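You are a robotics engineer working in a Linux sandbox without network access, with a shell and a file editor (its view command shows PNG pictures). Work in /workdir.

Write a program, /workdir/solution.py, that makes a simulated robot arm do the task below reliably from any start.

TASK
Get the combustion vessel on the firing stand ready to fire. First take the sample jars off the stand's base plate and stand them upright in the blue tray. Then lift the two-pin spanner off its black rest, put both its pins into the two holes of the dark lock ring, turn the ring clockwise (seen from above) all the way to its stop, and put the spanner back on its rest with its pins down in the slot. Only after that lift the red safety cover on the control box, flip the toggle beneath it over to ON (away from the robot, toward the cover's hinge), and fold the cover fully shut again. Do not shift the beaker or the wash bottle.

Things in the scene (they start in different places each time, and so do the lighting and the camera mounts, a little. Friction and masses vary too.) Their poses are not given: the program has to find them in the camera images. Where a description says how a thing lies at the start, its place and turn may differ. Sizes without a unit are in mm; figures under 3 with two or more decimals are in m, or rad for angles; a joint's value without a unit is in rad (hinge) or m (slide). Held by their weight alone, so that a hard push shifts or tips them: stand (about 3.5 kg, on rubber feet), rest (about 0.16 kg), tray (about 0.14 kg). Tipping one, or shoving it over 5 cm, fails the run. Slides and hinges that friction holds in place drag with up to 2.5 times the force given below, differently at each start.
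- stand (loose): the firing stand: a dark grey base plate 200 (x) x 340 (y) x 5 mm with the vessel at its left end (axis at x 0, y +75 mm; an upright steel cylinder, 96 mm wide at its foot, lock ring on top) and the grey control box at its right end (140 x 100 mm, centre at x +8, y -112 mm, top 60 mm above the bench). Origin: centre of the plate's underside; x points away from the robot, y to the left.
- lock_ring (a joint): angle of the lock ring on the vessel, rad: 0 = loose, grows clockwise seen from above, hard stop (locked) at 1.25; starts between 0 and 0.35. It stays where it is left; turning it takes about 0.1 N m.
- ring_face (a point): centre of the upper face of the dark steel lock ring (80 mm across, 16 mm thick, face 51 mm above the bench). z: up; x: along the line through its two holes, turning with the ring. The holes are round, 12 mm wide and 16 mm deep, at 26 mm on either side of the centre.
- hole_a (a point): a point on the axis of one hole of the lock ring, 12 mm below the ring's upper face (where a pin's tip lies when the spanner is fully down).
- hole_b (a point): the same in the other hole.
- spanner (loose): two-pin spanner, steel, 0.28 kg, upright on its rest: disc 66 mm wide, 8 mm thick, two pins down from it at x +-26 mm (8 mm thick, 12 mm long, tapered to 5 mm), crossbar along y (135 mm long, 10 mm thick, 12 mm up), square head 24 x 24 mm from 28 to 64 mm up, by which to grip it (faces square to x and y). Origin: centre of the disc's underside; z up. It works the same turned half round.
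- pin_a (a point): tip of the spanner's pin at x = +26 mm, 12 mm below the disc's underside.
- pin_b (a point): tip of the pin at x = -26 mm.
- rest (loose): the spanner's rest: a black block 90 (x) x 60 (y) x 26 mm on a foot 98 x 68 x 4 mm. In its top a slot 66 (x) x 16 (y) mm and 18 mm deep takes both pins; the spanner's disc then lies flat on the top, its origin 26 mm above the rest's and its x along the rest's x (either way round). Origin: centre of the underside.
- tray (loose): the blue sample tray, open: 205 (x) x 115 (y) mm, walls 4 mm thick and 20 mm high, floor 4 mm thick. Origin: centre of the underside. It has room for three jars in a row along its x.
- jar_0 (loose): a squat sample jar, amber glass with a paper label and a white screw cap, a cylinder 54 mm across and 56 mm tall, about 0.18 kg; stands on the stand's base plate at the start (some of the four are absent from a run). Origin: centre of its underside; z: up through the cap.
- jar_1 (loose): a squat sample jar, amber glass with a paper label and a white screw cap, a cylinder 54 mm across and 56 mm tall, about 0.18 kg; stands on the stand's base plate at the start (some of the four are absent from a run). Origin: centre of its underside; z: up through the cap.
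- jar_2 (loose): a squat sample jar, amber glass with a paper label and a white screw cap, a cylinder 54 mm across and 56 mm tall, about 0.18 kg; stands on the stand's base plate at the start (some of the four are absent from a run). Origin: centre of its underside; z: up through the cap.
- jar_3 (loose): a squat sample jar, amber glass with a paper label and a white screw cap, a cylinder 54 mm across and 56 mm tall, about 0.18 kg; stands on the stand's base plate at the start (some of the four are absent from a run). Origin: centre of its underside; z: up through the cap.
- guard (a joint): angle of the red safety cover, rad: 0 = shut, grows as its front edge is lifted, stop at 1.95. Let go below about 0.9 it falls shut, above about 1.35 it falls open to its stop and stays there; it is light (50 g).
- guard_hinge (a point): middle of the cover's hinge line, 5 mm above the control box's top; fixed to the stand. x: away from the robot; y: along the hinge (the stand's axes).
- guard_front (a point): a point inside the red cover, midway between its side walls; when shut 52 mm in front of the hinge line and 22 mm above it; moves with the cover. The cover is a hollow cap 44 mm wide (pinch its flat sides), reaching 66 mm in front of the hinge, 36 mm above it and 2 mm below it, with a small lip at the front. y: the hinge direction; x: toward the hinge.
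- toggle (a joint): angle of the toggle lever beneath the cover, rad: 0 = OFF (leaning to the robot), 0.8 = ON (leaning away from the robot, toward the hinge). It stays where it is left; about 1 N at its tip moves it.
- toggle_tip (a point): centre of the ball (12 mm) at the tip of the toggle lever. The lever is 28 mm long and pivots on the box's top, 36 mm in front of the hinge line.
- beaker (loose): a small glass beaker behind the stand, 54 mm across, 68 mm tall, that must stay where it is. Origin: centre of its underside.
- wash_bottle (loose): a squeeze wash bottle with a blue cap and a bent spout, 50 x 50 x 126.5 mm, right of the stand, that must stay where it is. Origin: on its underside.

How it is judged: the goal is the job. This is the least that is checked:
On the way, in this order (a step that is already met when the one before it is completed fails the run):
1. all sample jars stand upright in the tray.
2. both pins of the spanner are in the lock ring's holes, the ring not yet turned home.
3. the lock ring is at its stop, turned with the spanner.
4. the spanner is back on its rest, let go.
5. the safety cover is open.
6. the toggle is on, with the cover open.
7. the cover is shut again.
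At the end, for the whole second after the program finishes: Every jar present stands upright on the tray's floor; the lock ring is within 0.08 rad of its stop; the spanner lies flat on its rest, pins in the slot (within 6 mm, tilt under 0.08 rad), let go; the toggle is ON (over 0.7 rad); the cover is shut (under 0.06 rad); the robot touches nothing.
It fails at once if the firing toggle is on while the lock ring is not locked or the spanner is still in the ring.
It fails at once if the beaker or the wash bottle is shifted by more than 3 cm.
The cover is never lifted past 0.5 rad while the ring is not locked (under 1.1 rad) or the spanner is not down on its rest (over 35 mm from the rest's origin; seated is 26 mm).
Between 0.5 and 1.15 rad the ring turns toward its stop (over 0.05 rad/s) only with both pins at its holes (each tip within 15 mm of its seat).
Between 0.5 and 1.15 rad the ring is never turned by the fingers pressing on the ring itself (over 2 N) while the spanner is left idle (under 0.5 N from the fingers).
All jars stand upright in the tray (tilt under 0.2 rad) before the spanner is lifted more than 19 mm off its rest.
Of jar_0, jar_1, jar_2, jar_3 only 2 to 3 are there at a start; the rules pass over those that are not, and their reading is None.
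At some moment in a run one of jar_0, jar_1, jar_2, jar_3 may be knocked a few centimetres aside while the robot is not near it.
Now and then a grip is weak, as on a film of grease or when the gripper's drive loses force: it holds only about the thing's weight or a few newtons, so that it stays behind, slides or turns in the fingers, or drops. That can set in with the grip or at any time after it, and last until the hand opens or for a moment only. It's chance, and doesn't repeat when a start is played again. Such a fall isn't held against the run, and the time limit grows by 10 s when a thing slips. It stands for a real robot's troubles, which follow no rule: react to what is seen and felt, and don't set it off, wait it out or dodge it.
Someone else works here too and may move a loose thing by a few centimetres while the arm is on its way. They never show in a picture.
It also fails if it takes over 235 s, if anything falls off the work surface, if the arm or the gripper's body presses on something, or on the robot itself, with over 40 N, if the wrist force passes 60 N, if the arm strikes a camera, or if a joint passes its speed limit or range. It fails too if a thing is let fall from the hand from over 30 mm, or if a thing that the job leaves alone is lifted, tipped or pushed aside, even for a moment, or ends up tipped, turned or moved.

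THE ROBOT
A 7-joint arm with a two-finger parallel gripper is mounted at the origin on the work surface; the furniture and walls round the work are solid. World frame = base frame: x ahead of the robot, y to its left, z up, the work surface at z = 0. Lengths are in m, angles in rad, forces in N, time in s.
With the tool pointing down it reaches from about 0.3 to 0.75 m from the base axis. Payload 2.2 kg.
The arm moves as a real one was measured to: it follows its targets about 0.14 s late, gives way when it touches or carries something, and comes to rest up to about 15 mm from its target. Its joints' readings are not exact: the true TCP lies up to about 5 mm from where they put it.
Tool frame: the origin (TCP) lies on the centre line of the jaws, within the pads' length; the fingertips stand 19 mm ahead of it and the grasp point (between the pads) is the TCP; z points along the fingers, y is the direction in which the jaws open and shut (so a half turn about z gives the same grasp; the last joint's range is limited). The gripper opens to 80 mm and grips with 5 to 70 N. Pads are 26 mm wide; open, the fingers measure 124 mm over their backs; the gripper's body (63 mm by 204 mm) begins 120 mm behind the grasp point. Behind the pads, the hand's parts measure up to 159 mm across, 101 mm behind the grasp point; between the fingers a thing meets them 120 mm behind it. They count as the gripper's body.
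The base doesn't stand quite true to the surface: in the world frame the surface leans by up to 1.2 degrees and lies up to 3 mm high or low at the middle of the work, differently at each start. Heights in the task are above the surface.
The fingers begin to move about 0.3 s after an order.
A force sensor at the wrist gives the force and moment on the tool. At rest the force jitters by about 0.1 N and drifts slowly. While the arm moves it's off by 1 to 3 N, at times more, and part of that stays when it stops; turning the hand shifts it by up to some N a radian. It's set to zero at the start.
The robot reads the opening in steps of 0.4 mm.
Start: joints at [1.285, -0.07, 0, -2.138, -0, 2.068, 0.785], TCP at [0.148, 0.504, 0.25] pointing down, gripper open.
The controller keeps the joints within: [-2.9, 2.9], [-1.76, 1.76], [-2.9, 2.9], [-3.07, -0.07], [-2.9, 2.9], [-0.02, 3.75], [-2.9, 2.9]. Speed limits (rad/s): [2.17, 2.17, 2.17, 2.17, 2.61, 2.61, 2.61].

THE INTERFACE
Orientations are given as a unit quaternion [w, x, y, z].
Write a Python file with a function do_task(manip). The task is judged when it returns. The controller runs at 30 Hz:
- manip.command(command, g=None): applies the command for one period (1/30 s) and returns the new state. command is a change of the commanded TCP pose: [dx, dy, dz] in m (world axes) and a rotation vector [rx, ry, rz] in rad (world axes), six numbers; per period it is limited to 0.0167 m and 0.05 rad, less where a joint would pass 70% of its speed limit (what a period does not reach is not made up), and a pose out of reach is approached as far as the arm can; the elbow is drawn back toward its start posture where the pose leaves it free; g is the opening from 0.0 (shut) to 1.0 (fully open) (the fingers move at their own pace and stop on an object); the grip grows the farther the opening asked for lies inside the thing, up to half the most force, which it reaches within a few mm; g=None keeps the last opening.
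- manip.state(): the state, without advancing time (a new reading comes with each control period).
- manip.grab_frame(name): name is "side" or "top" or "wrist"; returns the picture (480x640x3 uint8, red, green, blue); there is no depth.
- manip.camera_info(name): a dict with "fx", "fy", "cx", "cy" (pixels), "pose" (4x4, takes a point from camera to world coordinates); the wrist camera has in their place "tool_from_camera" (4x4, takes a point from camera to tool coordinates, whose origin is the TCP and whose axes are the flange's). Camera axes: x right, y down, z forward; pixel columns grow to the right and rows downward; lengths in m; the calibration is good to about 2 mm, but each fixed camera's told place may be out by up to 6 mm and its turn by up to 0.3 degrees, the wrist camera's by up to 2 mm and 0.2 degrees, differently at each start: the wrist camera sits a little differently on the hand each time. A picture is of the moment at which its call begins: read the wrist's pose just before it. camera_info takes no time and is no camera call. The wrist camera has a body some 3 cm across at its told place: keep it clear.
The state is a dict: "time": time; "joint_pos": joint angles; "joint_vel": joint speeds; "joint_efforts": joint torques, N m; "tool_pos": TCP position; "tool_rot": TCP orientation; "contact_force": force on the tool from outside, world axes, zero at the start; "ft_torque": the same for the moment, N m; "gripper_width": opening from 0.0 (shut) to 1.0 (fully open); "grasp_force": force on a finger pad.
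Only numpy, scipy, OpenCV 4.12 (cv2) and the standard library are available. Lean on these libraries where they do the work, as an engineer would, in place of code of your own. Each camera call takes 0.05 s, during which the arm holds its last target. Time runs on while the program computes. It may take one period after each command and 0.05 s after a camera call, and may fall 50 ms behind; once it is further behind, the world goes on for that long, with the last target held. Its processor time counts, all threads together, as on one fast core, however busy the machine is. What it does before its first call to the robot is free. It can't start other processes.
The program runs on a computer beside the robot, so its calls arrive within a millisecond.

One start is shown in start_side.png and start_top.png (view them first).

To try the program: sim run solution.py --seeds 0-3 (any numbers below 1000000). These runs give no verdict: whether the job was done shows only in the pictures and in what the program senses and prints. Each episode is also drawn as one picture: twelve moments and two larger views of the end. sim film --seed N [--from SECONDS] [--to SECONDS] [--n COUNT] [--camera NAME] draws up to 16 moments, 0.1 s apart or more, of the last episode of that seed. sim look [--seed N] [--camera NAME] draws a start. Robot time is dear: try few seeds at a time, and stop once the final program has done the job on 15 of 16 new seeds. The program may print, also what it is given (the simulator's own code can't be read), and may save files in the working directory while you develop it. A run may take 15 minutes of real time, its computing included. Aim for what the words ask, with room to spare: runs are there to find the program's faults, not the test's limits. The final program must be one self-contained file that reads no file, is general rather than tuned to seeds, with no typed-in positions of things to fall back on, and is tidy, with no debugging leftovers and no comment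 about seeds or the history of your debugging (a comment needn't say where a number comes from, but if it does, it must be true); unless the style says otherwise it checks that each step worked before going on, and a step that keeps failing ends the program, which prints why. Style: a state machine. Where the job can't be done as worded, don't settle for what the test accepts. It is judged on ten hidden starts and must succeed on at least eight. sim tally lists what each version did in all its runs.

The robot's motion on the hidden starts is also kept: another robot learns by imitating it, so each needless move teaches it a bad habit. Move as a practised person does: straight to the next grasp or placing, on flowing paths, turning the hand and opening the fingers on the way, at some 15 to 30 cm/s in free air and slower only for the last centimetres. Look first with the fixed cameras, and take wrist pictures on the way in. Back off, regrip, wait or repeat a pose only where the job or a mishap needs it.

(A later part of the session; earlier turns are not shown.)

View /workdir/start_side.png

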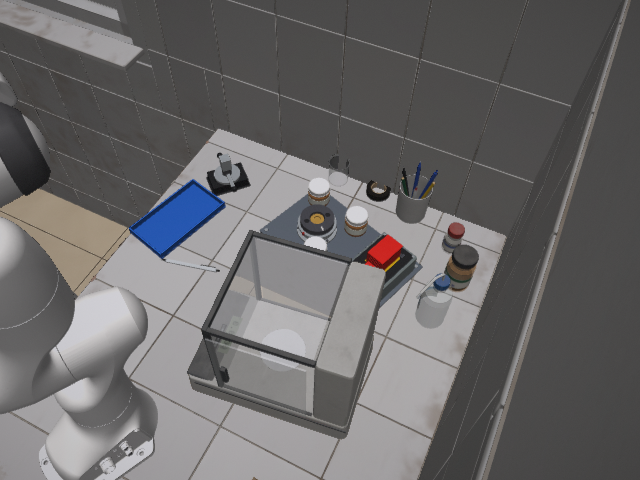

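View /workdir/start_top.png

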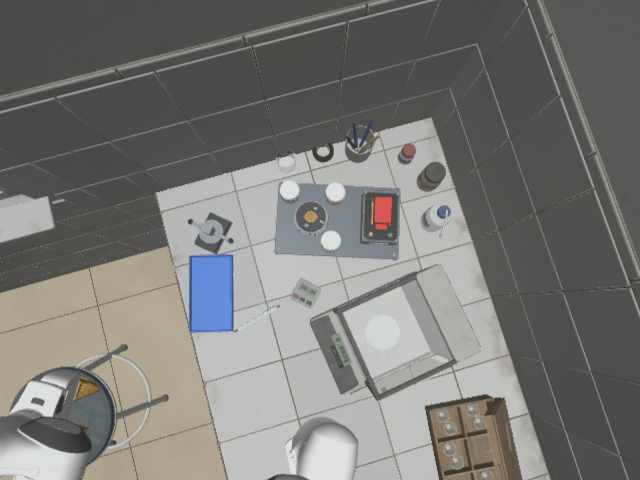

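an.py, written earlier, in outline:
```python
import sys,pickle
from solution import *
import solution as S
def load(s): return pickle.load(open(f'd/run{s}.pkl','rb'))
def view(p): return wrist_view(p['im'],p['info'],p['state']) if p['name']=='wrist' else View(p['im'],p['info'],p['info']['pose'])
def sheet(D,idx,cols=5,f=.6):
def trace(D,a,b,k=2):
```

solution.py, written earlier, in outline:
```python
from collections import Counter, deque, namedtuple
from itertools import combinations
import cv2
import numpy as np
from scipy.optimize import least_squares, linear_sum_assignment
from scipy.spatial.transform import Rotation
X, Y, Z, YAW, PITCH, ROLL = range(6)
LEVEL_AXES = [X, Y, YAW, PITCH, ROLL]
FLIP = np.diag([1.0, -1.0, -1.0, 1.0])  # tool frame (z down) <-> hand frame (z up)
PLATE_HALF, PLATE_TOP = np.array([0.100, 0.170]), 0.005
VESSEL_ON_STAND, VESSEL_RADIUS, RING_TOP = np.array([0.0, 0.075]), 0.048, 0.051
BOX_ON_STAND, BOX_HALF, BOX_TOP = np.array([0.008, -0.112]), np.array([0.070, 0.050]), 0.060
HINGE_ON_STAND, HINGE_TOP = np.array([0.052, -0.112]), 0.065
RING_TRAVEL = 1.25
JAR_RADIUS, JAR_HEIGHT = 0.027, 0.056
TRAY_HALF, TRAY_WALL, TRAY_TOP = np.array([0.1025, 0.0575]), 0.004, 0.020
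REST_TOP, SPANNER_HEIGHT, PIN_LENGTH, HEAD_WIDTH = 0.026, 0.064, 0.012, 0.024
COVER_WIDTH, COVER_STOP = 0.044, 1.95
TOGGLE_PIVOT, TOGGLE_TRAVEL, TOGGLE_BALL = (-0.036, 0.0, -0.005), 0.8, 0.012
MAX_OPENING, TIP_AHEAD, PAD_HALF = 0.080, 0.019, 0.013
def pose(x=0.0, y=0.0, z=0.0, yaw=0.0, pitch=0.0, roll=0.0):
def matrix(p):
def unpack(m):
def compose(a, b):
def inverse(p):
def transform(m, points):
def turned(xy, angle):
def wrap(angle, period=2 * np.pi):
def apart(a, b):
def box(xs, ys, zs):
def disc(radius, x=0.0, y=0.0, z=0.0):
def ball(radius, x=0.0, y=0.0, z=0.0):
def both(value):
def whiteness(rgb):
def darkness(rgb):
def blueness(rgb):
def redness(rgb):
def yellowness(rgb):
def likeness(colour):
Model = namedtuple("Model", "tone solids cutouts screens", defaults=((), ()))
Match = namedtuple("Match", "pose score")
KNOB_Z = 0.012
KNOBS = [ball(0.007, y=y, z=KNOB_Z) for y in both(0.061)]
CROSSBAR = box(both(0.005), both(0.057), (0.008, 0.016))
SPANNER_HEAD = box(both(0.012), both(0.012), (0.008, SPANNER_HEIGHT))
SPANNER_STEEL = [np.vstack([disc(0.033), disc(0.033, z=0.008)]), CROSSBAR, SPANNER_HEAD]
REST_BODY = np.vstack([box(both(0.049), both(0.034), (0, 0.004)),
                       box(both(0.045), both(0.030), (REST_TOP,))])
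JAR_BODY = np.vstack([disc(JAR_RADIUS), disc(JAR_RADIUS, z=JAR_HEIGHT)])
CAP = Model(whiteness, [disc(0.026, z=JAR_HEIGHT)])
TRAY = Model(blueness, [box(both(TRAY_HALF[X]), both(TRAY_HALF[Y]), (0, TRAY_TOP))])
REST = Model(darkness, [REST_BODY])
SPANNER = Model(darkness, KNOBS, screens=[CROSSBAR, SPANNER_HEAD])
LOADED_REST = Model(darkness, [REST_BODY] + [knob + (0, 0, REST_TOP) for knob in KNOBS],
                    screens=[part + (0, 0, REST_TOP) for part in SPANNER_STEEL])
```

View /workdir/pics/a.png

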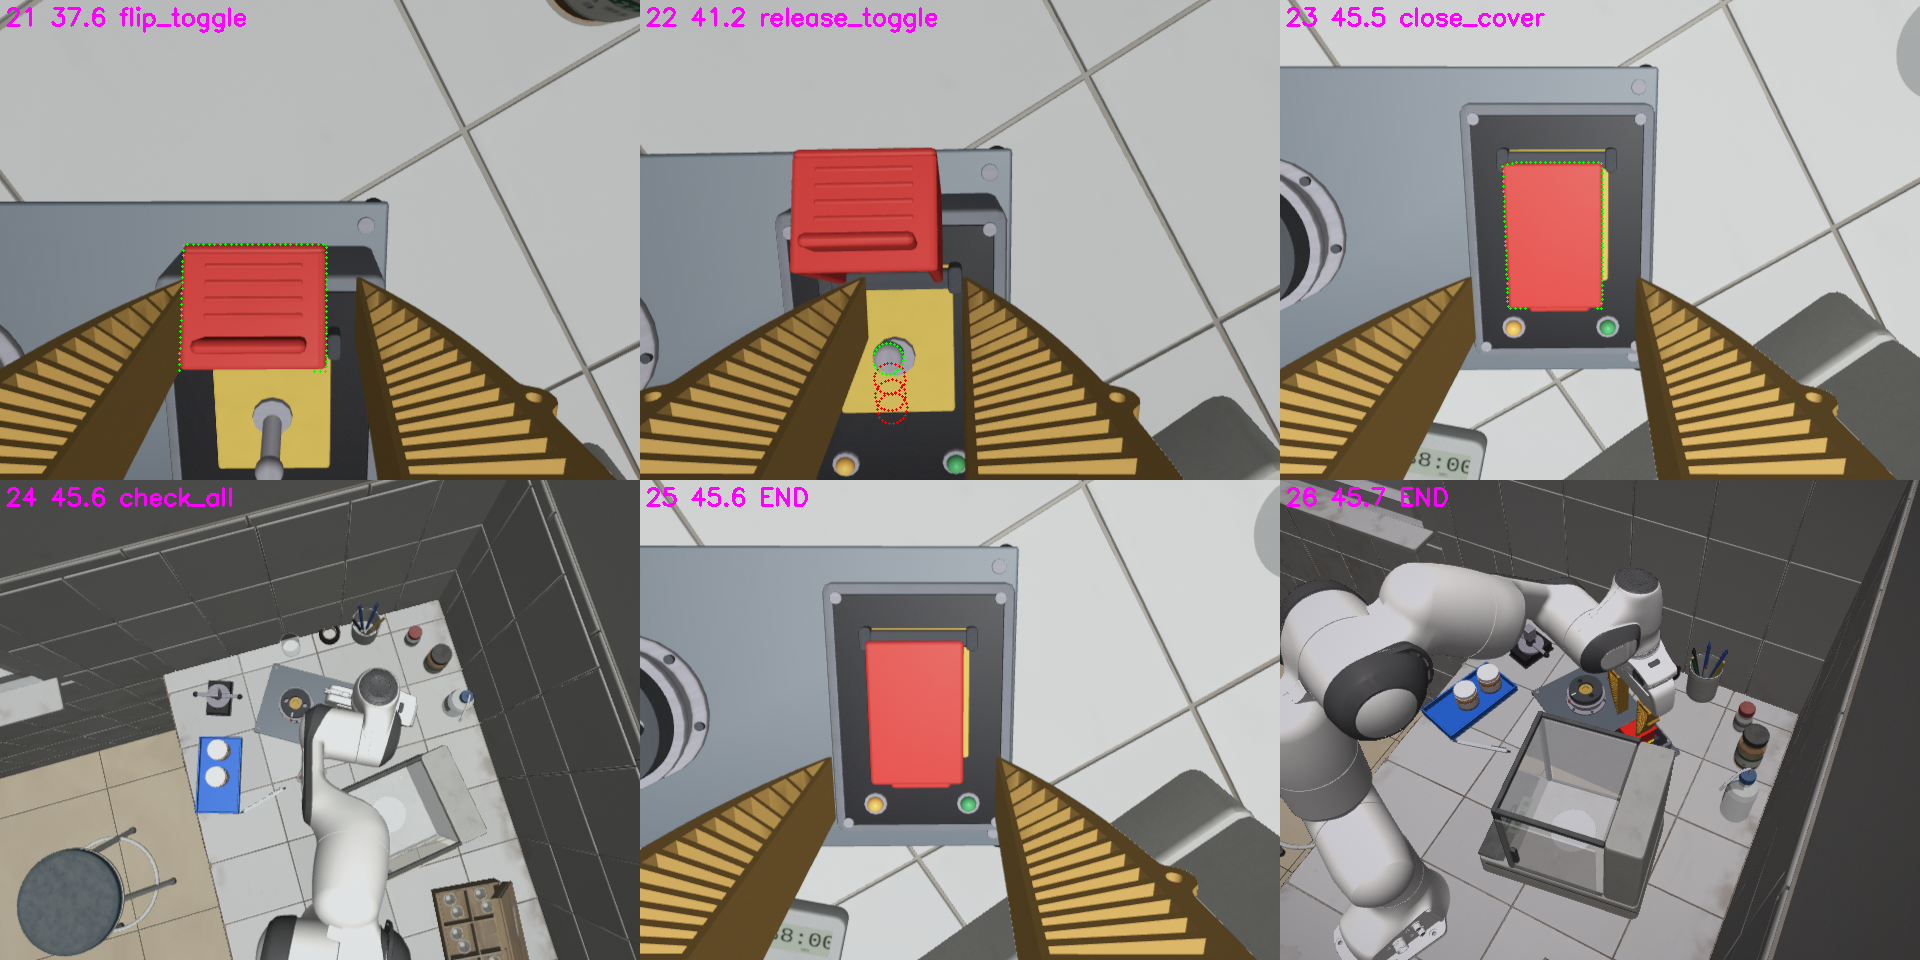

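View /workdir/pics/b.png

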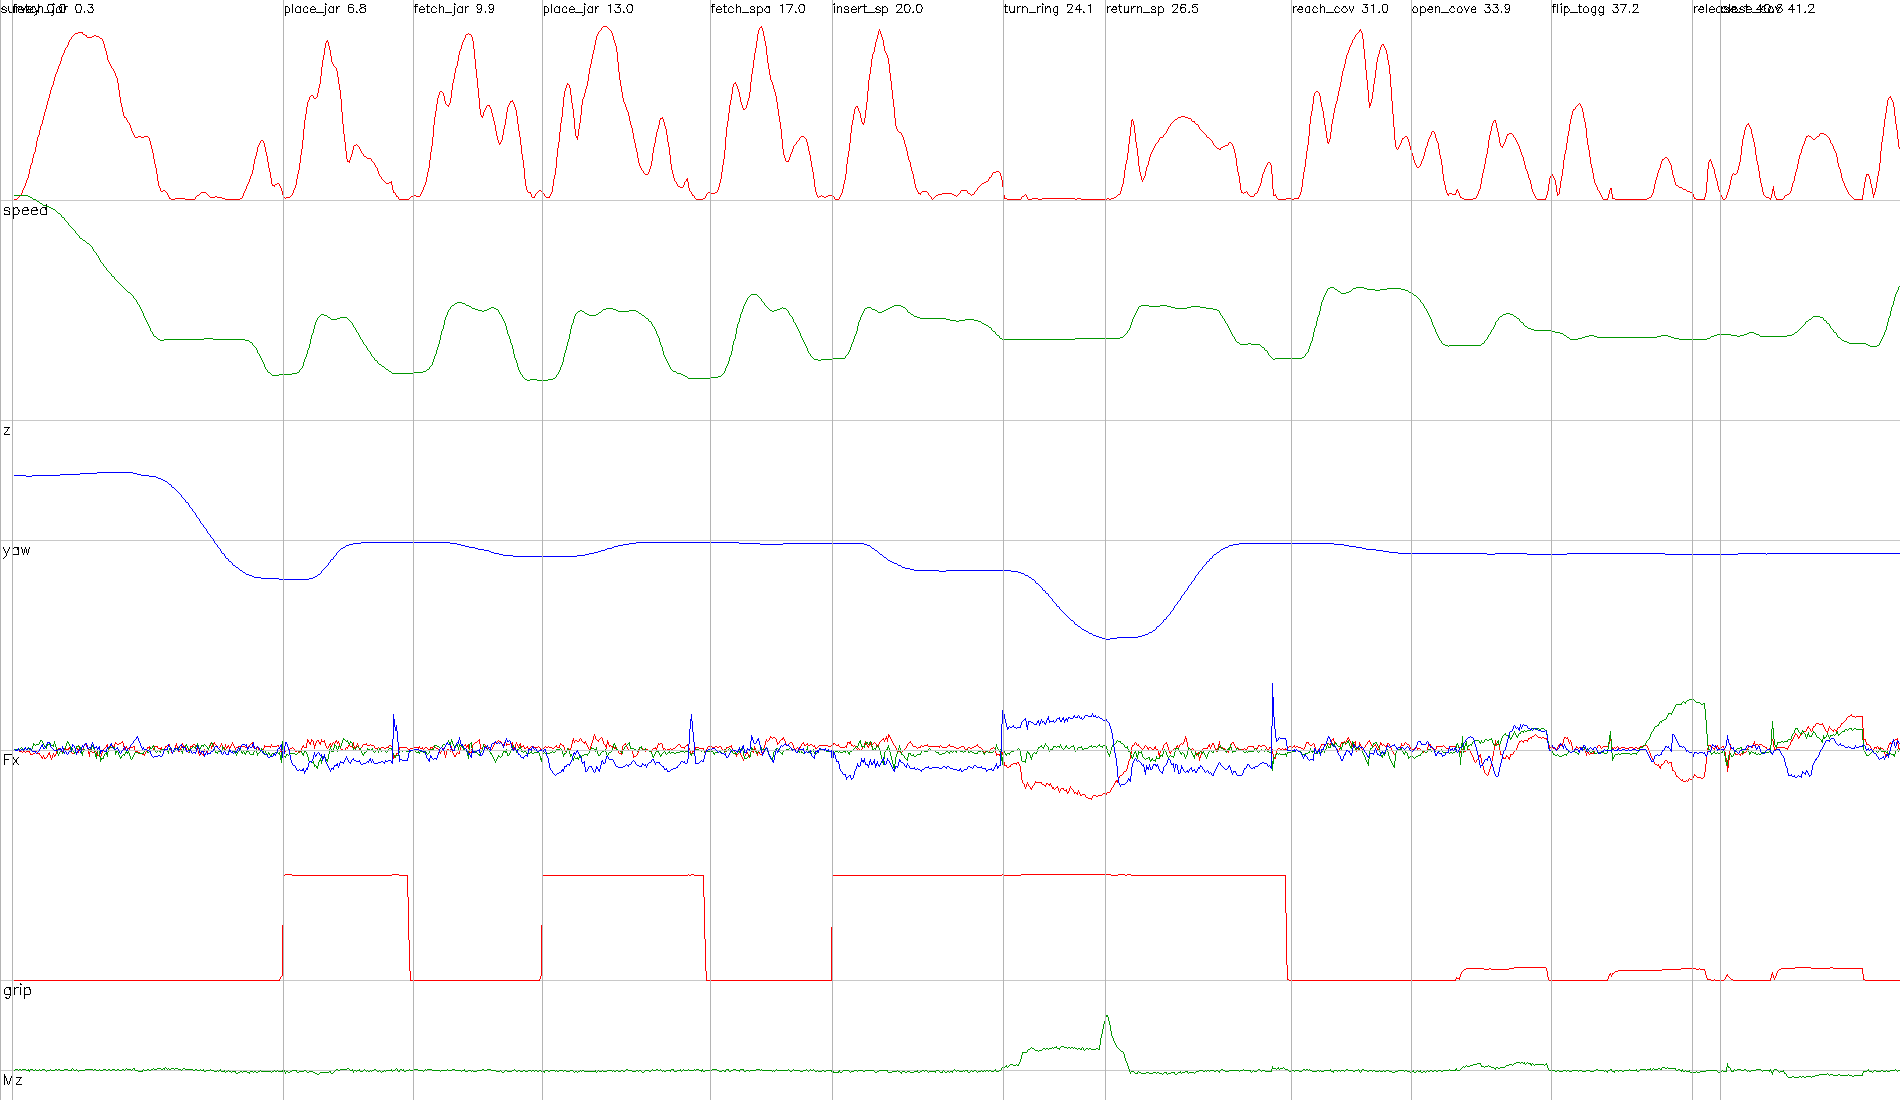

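```bash
cd /workdir; python3 -c "
from an import *
D=load(5);trace(D,21.3,24.6,3)
for l in D['log']:
  if 21.3<l['time']<24.3 and int(l['time']*30)%6==0: print('%.2f'%l['time'],l['trim']*1e3,l['joint_vel'].round(2))
for i,p in enumerate(D['pics'][:4]): print(p['fits'])
sheet(D,[1,2,3,13,14,15,16,17],4,.7)"
```

View /workdir/pics/a.png

```text
21.31 insert_s 0 [ 595.5  137.6  124.2 -405.7   94.    -4. ] [  -5.5  -27.9    0.8 -105.6   -8.8    4. ] [ 2.   0.6 -1.3] -0.03 w21.8 g14.0 F35.0
21.51 insert_s 0 [ 587.1  102.9  127.6 -491.9   89.    -1. ] [  0.3 -13.9  -3.1 -74.9 -11.7   1. ] [-0.2 -0.3 -2.2] -0.01 w21.8 g14.0 F35.0
21.61 insert_s 0 [ 585.2   91.8  126.5 -532.2   81.9   -0.1] [  0.6 -13.6  -4.7 -66.5 -12.3   0.1] [-0.4 -0.6 -1.5] -0.04 w21.8 g14.0 F35.0
21.76 insert_s 0 [ 583.2   78.3  121.3 -572.3   74.4    0.5] [  1.7  -5.8  -4.7 -44.4 -10.4  -0.5] [ 0.5 -1.3 -1.7] -0.01 w21.8 g14.0 F35.0
21.86 insert_s 0 [ 582.6   73.2  117.4 -591.3   70.6    0.9] [  2.4  -1.2  -4.6 -26.1  -7.2  -0.9] [ 0.9 -0.7 -2.3] -0.03 w21.8 g14.0 F35.0
21.96 insert_s 0 [ 582.    71.1  114.5 -603.5   67.5    1.8] [  3.    0.9  -3.3 -13.5  -4.2  -1.8] [ 0.5 -0.8 -2.5] -0.02 w21.8 g14.0 F35.0
22.06 insert_s 0 [ 581.9   71.3  113.3 -611.    65.7    2.5] [ 3.2  0.7 -2.2 -6.  -2.4 -2.5] [ 0.3 -0.5 -2.5] -0.02 w21.8 g14.0 F35.0
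22.16 insert_s 0 [ 582.2   72.5  113.2 -614.9   64.7    3.7] [ 2.9 -0.5 -2.1 -2.1 -1.4 -3.7] [ 0.6 -0.2 -2.3] -0.02 w21.8 g14.0 F35.0
22.26 insert_s 0 [ 582.3   73.9  113.3 -616.7   64.4    4.5] [ 2.7 -1.9 -2.2 -0.2 -1.1 -4.5] [ 0.5  0.  -2.1] -0.03 w21.8 g14.0 F35.0
22.36 insert_s 0 [ 582.2   74.4  113.2 -617.7   64.9    4.9] [ 2.8 -2.4 -2.1  0.7 -1.6 -4.9] [ 0.4 -0.  -2.2] -0.02 w21.8 g14.0 F35.0
22.46 insert_s 0 [ 582.3   73.9  113.2 -618.8   65.5    5.5] [ 2.8 -1.9 -2.1  1.9 -2.2 -5.5] [ 0.5 -0.3 -2.2] -0.01 w21.8 g14.0 F35.0
22.56 insert_s 0 [ 582.3   73.1  113.  -620.6   66.4    5.9] [ 2.7 -1.  -1.9  3.7 -3.1 -5.9] [ 0.5 -0.6 -2.3] -0.03 w21.8 g14.0 F35.0
22.66 insert_s 0 [ 582.2   72.2  112.4 -620.3   66.6    4.7] [ 2.9 -0.2 -1.2  3.4 -3.4 -4.7] [ 0.4 -0.3 -2.2] -0.03 w21.8 g14.0 F35.0
22.76 insert_s 0 [ 582.2   71.8  111.4 -618.    65.8    2.8] [ 2.9  0.2 -0.3  1.  -2.6 -2.8] [ 0.6 -0.4 -2.2] -0.03 w21.8 g14.0 F35.0
22.86 insert_s 0 [ 582.2   71.9  110.4 -616.    64.8    1.4] [ 2.8  0.1  0.7 -1.  -1.5 -1.4] [ 0.4 -0.2 -2.5] -0.01 w21.8 g14.0 F35.0
22.96 insert_s 0 [ 582.4   72.3  110.  -615.6   64.     0.2] [ 2.6 -0.2  1.2 -1.4 -0.7 -0.2] [ 0.2 -0.1 -2.6] -0.01 w21.8 g14.0 F35.0
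23.06 insert_s 0 [ 583.4   72.6  110.4 -616.    62.4    0.6] [ 1.6 -0.5  0.7 -1.   0.8 -0.6] [ 0.5 -0.2 -2.6] -0.02 w21.8 g14.0 F35.0
23.16 insert_s 0 [ 584.8   72.5  111.2 -616.5   60.7    2. ] [ 0.2 -0.5 -0.1 -0.5  2.6 -2. ] [ 0.  -0.2 -2.5] -0.00 w21.8 g14.0 F35.0
23.26 insert_s 0 [ 585.9   72.   111.6 -617.    59.7    2.9] [-0.8 -0.  -1.2  0.   3.6 -2.9] [ 0.2 -0.2 -2.2] -0.02 w21.8 g14.0 F35.0
23.36 insert_s 0 [ 586.1   71.5  111.1 -617.2   60.2    2.6] [-1.   0.5 -2.4  0.3  3.1 -2.6] [ 0.4 -0.4 -2. ] -0.01 w21.8 g14.0 F35.0
23.46 insert_s 0 [ 585.5   71.5  109.6 -617.3   62.1    1. ] [-0.5  0.5 -3.6  0.4  1.2 -0.9] [ 0.4 -0.2 -2.1] -0.02 w21.8 g14.0 F35.0
23.56 insert_s 0 [ 584.6   71.9  107.4 -617.2   65.1   -1.5] [ 0.4  0.1 -5.   0.2 -1.8  1.5] [ 0.1 -0.2 -2.3] -0.02 w21.8 g14.0 F35.0
23.66 insert_s 0 [ 584.    72.3  104.6 -616.9   67.3   -3.4] [ 1.  -0.3 -6.4 -0.  -4.1  3.4] [-0.1 -0.2 -2.6] -0.01 w21.8 g14.0 F35.0
23.76 insert_s 0 [ 585.    72.5  101.3 -616.9   65.9   -2.5] [ 0.1 -0.5 -7.4 -0.  -2.6  2.5] [ 0.2 -0.3 -2.4] -0.01 w21.8 g14.0 F35.0
23.86 insert_s 0 [ 586.2   72.3   97.1 -617.6   64.    -1.2] [-1.2 -0.2 -7.6  0.6 -0.7  1.2] [ 0.   0.1 -2. ] 0.00 w21.8 g14.0 F35.0
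23.96 insert_s 0 [ 586.2   72.3   92.4 -617.7   65.5   -2.4] [-1.1 -0.3 -6.8  0.8 -2.2  2.4] [-0.7 -0.2 -2. ] -0.01 w21.8 g14.0 F35.0
24.06 insert_s 0 [ 587.3   72.2   89.2 -617.7   63.4   -1.2] [-2.2 -0.1 -6.7  0.8 -0.1  1.2] [-0.9 -0.1  4.8] 0.05 w21.8 g14.0 F35.0
24.16 turn_rin 1 [ 587.4   72.2   89.3 -618.    63.7   -0.1] [-2.4 -0.2 -0.1 -3.6 -0.4  0.1] [-2.2 -0.5  2.6] 0.03 w21.8 g14.0 F35.0
24.26 turn_rin 1 [ 587.4   72.2   89.3 -620.6   64.     0.2] [ -2.4  -0.2  -0.1 -16.6  -0.8  -0.2] [-1.8 -0.2  2.8] 0.07 w21.8 g14.0 F35.0
24.36 turn_rin 1 [ 587.4   72.3   89.3 -632.3   64.3   -0.3] [ -2.3  -0.2  -0.1 -33.2  -1.    0.3] [-1.8 -0.1  2.7] 0.06 w21.8 g14.0 F35.0
24.46 turn_rin 1 [ 587.4   72.3   89.3 -655.5   64.2   -1.8] [ -2.3  -0.2  -0.2 -51.5  -0.9   1.8] [-2.  -0.1  2.9] 0.10 w21.8 g14.0 F35.0
24.56 turn_rin 1 [ 587.3   71.9   89.4 -689.4   64.4   -4.2] [ -2.2   0.2  -0.2 -72.3  -1.2   4.2] [-4.3 -1.4  3.9] 0.22 w21.8 g14.0 F35.0
21.61 [-8.1367 -0.1266 10.0202 20.0645 -9.0615  2.5109] [-0.09 -0.1  -0.07 -0.24  0.    0.21  0.19]
21.82 [ -6.1792   0.2294  10.0255  18.2743 -10.8669  -1.9656] [-0.06 -0.   -0.01 -0.12  0.01  0.16  0.11]
22.02 [ -3.7324   1.4311  10.6321  13.706  -14.6082 -13.9855] [ 0.   -0.    0.01 -0.03 -0.    0.05  0.08]
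22.23 [ -1.1358   1.5368   8.8248   9.1403 -14.2929 -18.3848] [ 0.    0.    0.02 -0.    0.    0.01  0.04]
22.43 [  1.3277  -0.5326   6.7347   3.9782 -12.0633 -17.6165] [-0.04 -0.    0.03 -0.   -0.   -0.   -0.  ]
22.62 [  3.7761  -2.1922   4.7471  -2.0891 -10.5278 -13.6236] [-0.04  0.01  0.03  0.   -0.03 -0.   -0.  ]
22.82 [  6.2908  -2.1932   3.8085  -7.3405 -10.8482 -10.4735] [-0.02  0.02  0.04  0.   -0.04  0.02  0.02]
23.02 [  8.6937  -2.2717   5.037   -9.1598 -11.4068 -11.9697] [-0.02  0.01  0.03  0.02 -0.02  0.    0.02]
23.23 [  9.7191  -2.9516   5.4609  -9.2361  -8.5737 -12.8529] [-0.04  0.01  0.03  0.02 -0.01  0.    0.  ]
23.43 [  8.4576  -2.652    5.0052  -9.6577  -3.6079 -12.4308] [-0.03  0.03  0.03  0.   -0.01 -0.    0.01]
23.62 [  8.4147  -2.1951   5.2192  -9.5645  -4.1284 -12.0812] [-0.02  0.05  0.03 -0.   -0.    0.03  0.01]
23.82 [  9.1063  -2.7157   5.1021  -8.918   -9.0818 -12.3488] [-0.03  0.09  0.03  0.    0.    0.11 -0.  ]
24.02 [  7.647   -3.1215   4.8199  -8.0449 -12.2302 -11.5571] [-0.02  0.06  0.02  0.   -0.02  0.13  0.  ]
24.23 [  7.3615  -3.216    4.783   -7.8622 -12.9053 -11.4398] [-0.02  0.    0.02 -0.    0.    0.    0.03]
[('TRAY', array([ 0.4022,  0.2858,  0.    , -0.0363,  0.    ,  0.    ]), np.float64(1.0)), ('LOADED_REST', array([ 0.6122,  0.2859,  0.    , -0.1129,  0.    ,  0.    ]), np.float64(0.7142857142857143)), ('BRASS_BOSS', array([0.5867, 0.0736, 0.051 , 0.    , 0.    , 0.    ]), np.float64(1.0)), ('COVER', array([ 0.5852, -0.121 ,  0.065 , -0.287 ,  0.    ,  0.    ]), np.float64(1.0))]
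[('CAP', array([0.6537, 0.1233, 0.005 , 0.    , 0.    , 0.    ]), np.float64(0.7906976744186046)), ('CAP', array([0.5404, 0.1468, 0.005 , 0.    , 0.    , 0.    ]), np.float64(0.8928571428571429))]
[('CAP', array([0.5423, 0.1423, 0.005 , 0.    , 0.    , 0.    ]), np.float64(0.927536231884058)), ('CAP', array([0.6559, 0.1216, 0.005 , 0.    , 0.    , 0.    ]), np.float64(0.6219512195121951))]
[('TRAY', array([ 0.4022,  0.2858,  0.    , -0.0363,  0.    ,  0.    ]), 0.0), ('TRAY', array([ 0.4622,  0.2738,  0.    , -0.0363,  0.    ,  0.    ]), 0.0)]
```

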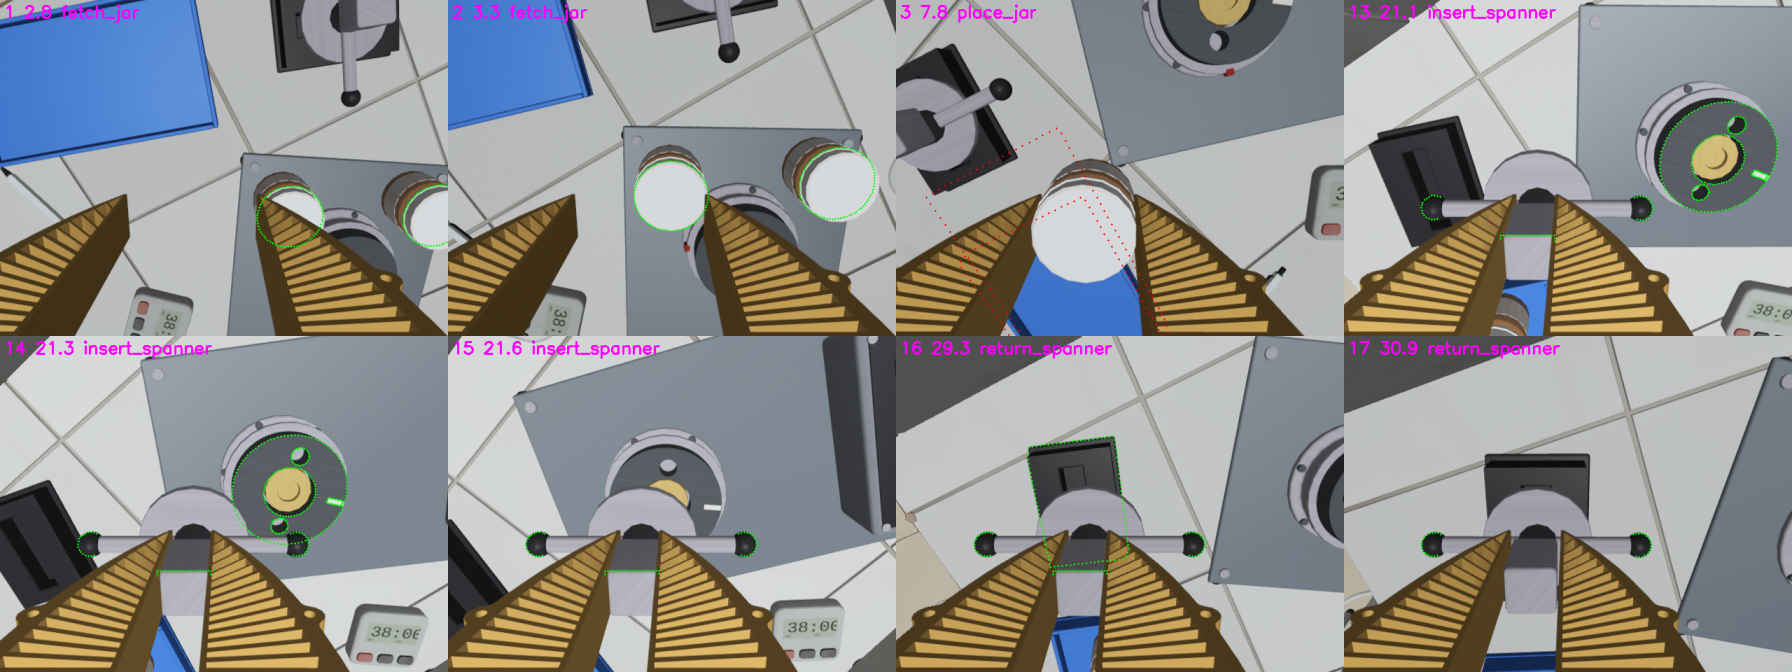

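```bash
cd /workdir; cat > t7.py <<'E'
import numpy as np, itertools
from solution import ease
def sim(P,I,I2,Dg,FF,plant,sc):
    m,k,c,F,d=plant;dt=1/300;x=v=0;trim=0;N=int(3.2*30);buf=[0]*int(d/dt+1);ref=[];es=[];u=0;xs=[];pe=0
    D,T,off=sc
    r=lambda t:D*ease(t/T)
    for i in range(N):
        t=i/30;due=r(t-.16);e=due-x;rr=r(t+1/30)
        calm=1/(1+((rr-due)/.007)**2);trim+=calm*(I*e+I2*np.clip(e,-.001,.001))/30
        u=rr+trim+P*e+Dg*(e-pe)*30+FF*np.tanh((rr-r(t))*30/.01);pe=e
        for j in range(10):
            buf.append(u);uu=buf.pop(0);f=k*(uu+off*min(1,t/.8)-x)-c*v
            vn=v+dt*f/m;v=np.sign(vn)*max(abs(vn)-dt*F/m,0);x+=v*dt
        es.append(e)
    es=np.abs(es);a=int((T+.1)*30)
    return es[a:a+25].mean()*1e3,es.max()*1e3,es[-20:].max()*1e3
plants=[(5,360,45,2.9,.035),(6,700,95,3.2,.035),(7,400,45,1.2,.045)]
scs=[(.2,1.3,.005),(.2,1.3,-.008),(.004,.4,0),(.004,.4,-.008),(.05,.7,-.004)]
out=[]
for p in itertools.product([.4,.8,1.2,1.8],[2,4,6],[4,10],[0,.06,.12],[0,.003]):
    R=np.array([sim(*p,pl,s) for pl in plants for s in scs]);out.append((R[:,0].mean(),R[:,0].max(),R[:,1].mean(),R[:,2].max(),p))
for o in sorted(out)[:14]: print(np.round(o[:4],2),o[4])
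R=np.array([sim(.4,3,4,0,0,pl,s) for pl in plants for s in scs]);print(R[:,0].mean(),R[:,0].max(),R[:,1].mean(),R[:,2].max())
for o in [o for o in sorted(out) if o[4][0]<1.3 and o[4][4]==0][:8]: print(np.round(o[:4],2),o[4])
E
time python3 t7.py
```

```text
[0.67 1.27 3.26 0.5 ] (1.8, 6, 10, 0.12, 0)
[0.68 1.42 2.52 0.52] (1.8, 6, 10, 0.12, 0.003)
[0.73 1.34 2.75 0.5 ] (1.8, 6, 10, 0.06, 0.003)
[0.8  1.88 2.57 0.31] (1.8, 4, 10, 0.12, 0.003)
[0.81 1.76 3.28 0.36] (1.8, 4, 10, 0.12, 0)
[0.83 1.3  3.59 0.54] (1.8, 6, 10, 0.06, 0)
[0.83 1.84 2.8  0.34] (1.8, 4, 10, 0.06, 0.003)
[0.85 1.58 3.64 0.78] (1.2, 6, 10, 0.12, 0)
[0.86 1.69 3.61 0.47] (1.8, 4, 10, 0.06, 0)
[0.88 1.71 2.87 0.81] (1.2, 6, 10, 0.12, 0.003)
[0.88 1.75 3.63 0.62] (1.8, 6, 4, 0.06, 0)
[0.89 1.93 2.62 0.15] (1.8, 6, 4, 0.12, 0.003)
[0.9  1.82 3.31 0.72] (1.8, 6, 4, 0.12, 0)
[0.91 1.89 2.85 0.16] (1.8, 6, 4, 0.06, 0.003)
2.073056231693303 3.7824276782247868 5.797944672933771 1.1647609536104553
[0.85 1.58 3.64 0.78] (1.2, 6, 10, 0.12, 0)
[0.99 2.02 3.68 0.58] (1.2, 4, 10, 0.12, 0)
[1.   2.   3.71 0.75] (1.2, 6, 4, 0.12, 0)
[1.   1.59 4.01 1.12] (1.2, 6, 10, 0.06, 0)
[1.04 1.93 4.06 0.66] (1.2, 6, 4, 0.06, 0)
[1.07 1.93 4.03 0.84] (1.2, 4, 10, 0.06, 0)
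[1.1  1.99 4.   1.17] (0.8, 6, 10, 0.12, 0)
[1.17 2.25 4.08 0.77] (0.8, 6, 4, 0.12, 0)

real	0m6.655s
user	0m6.906s
sys	0m0.124s
```

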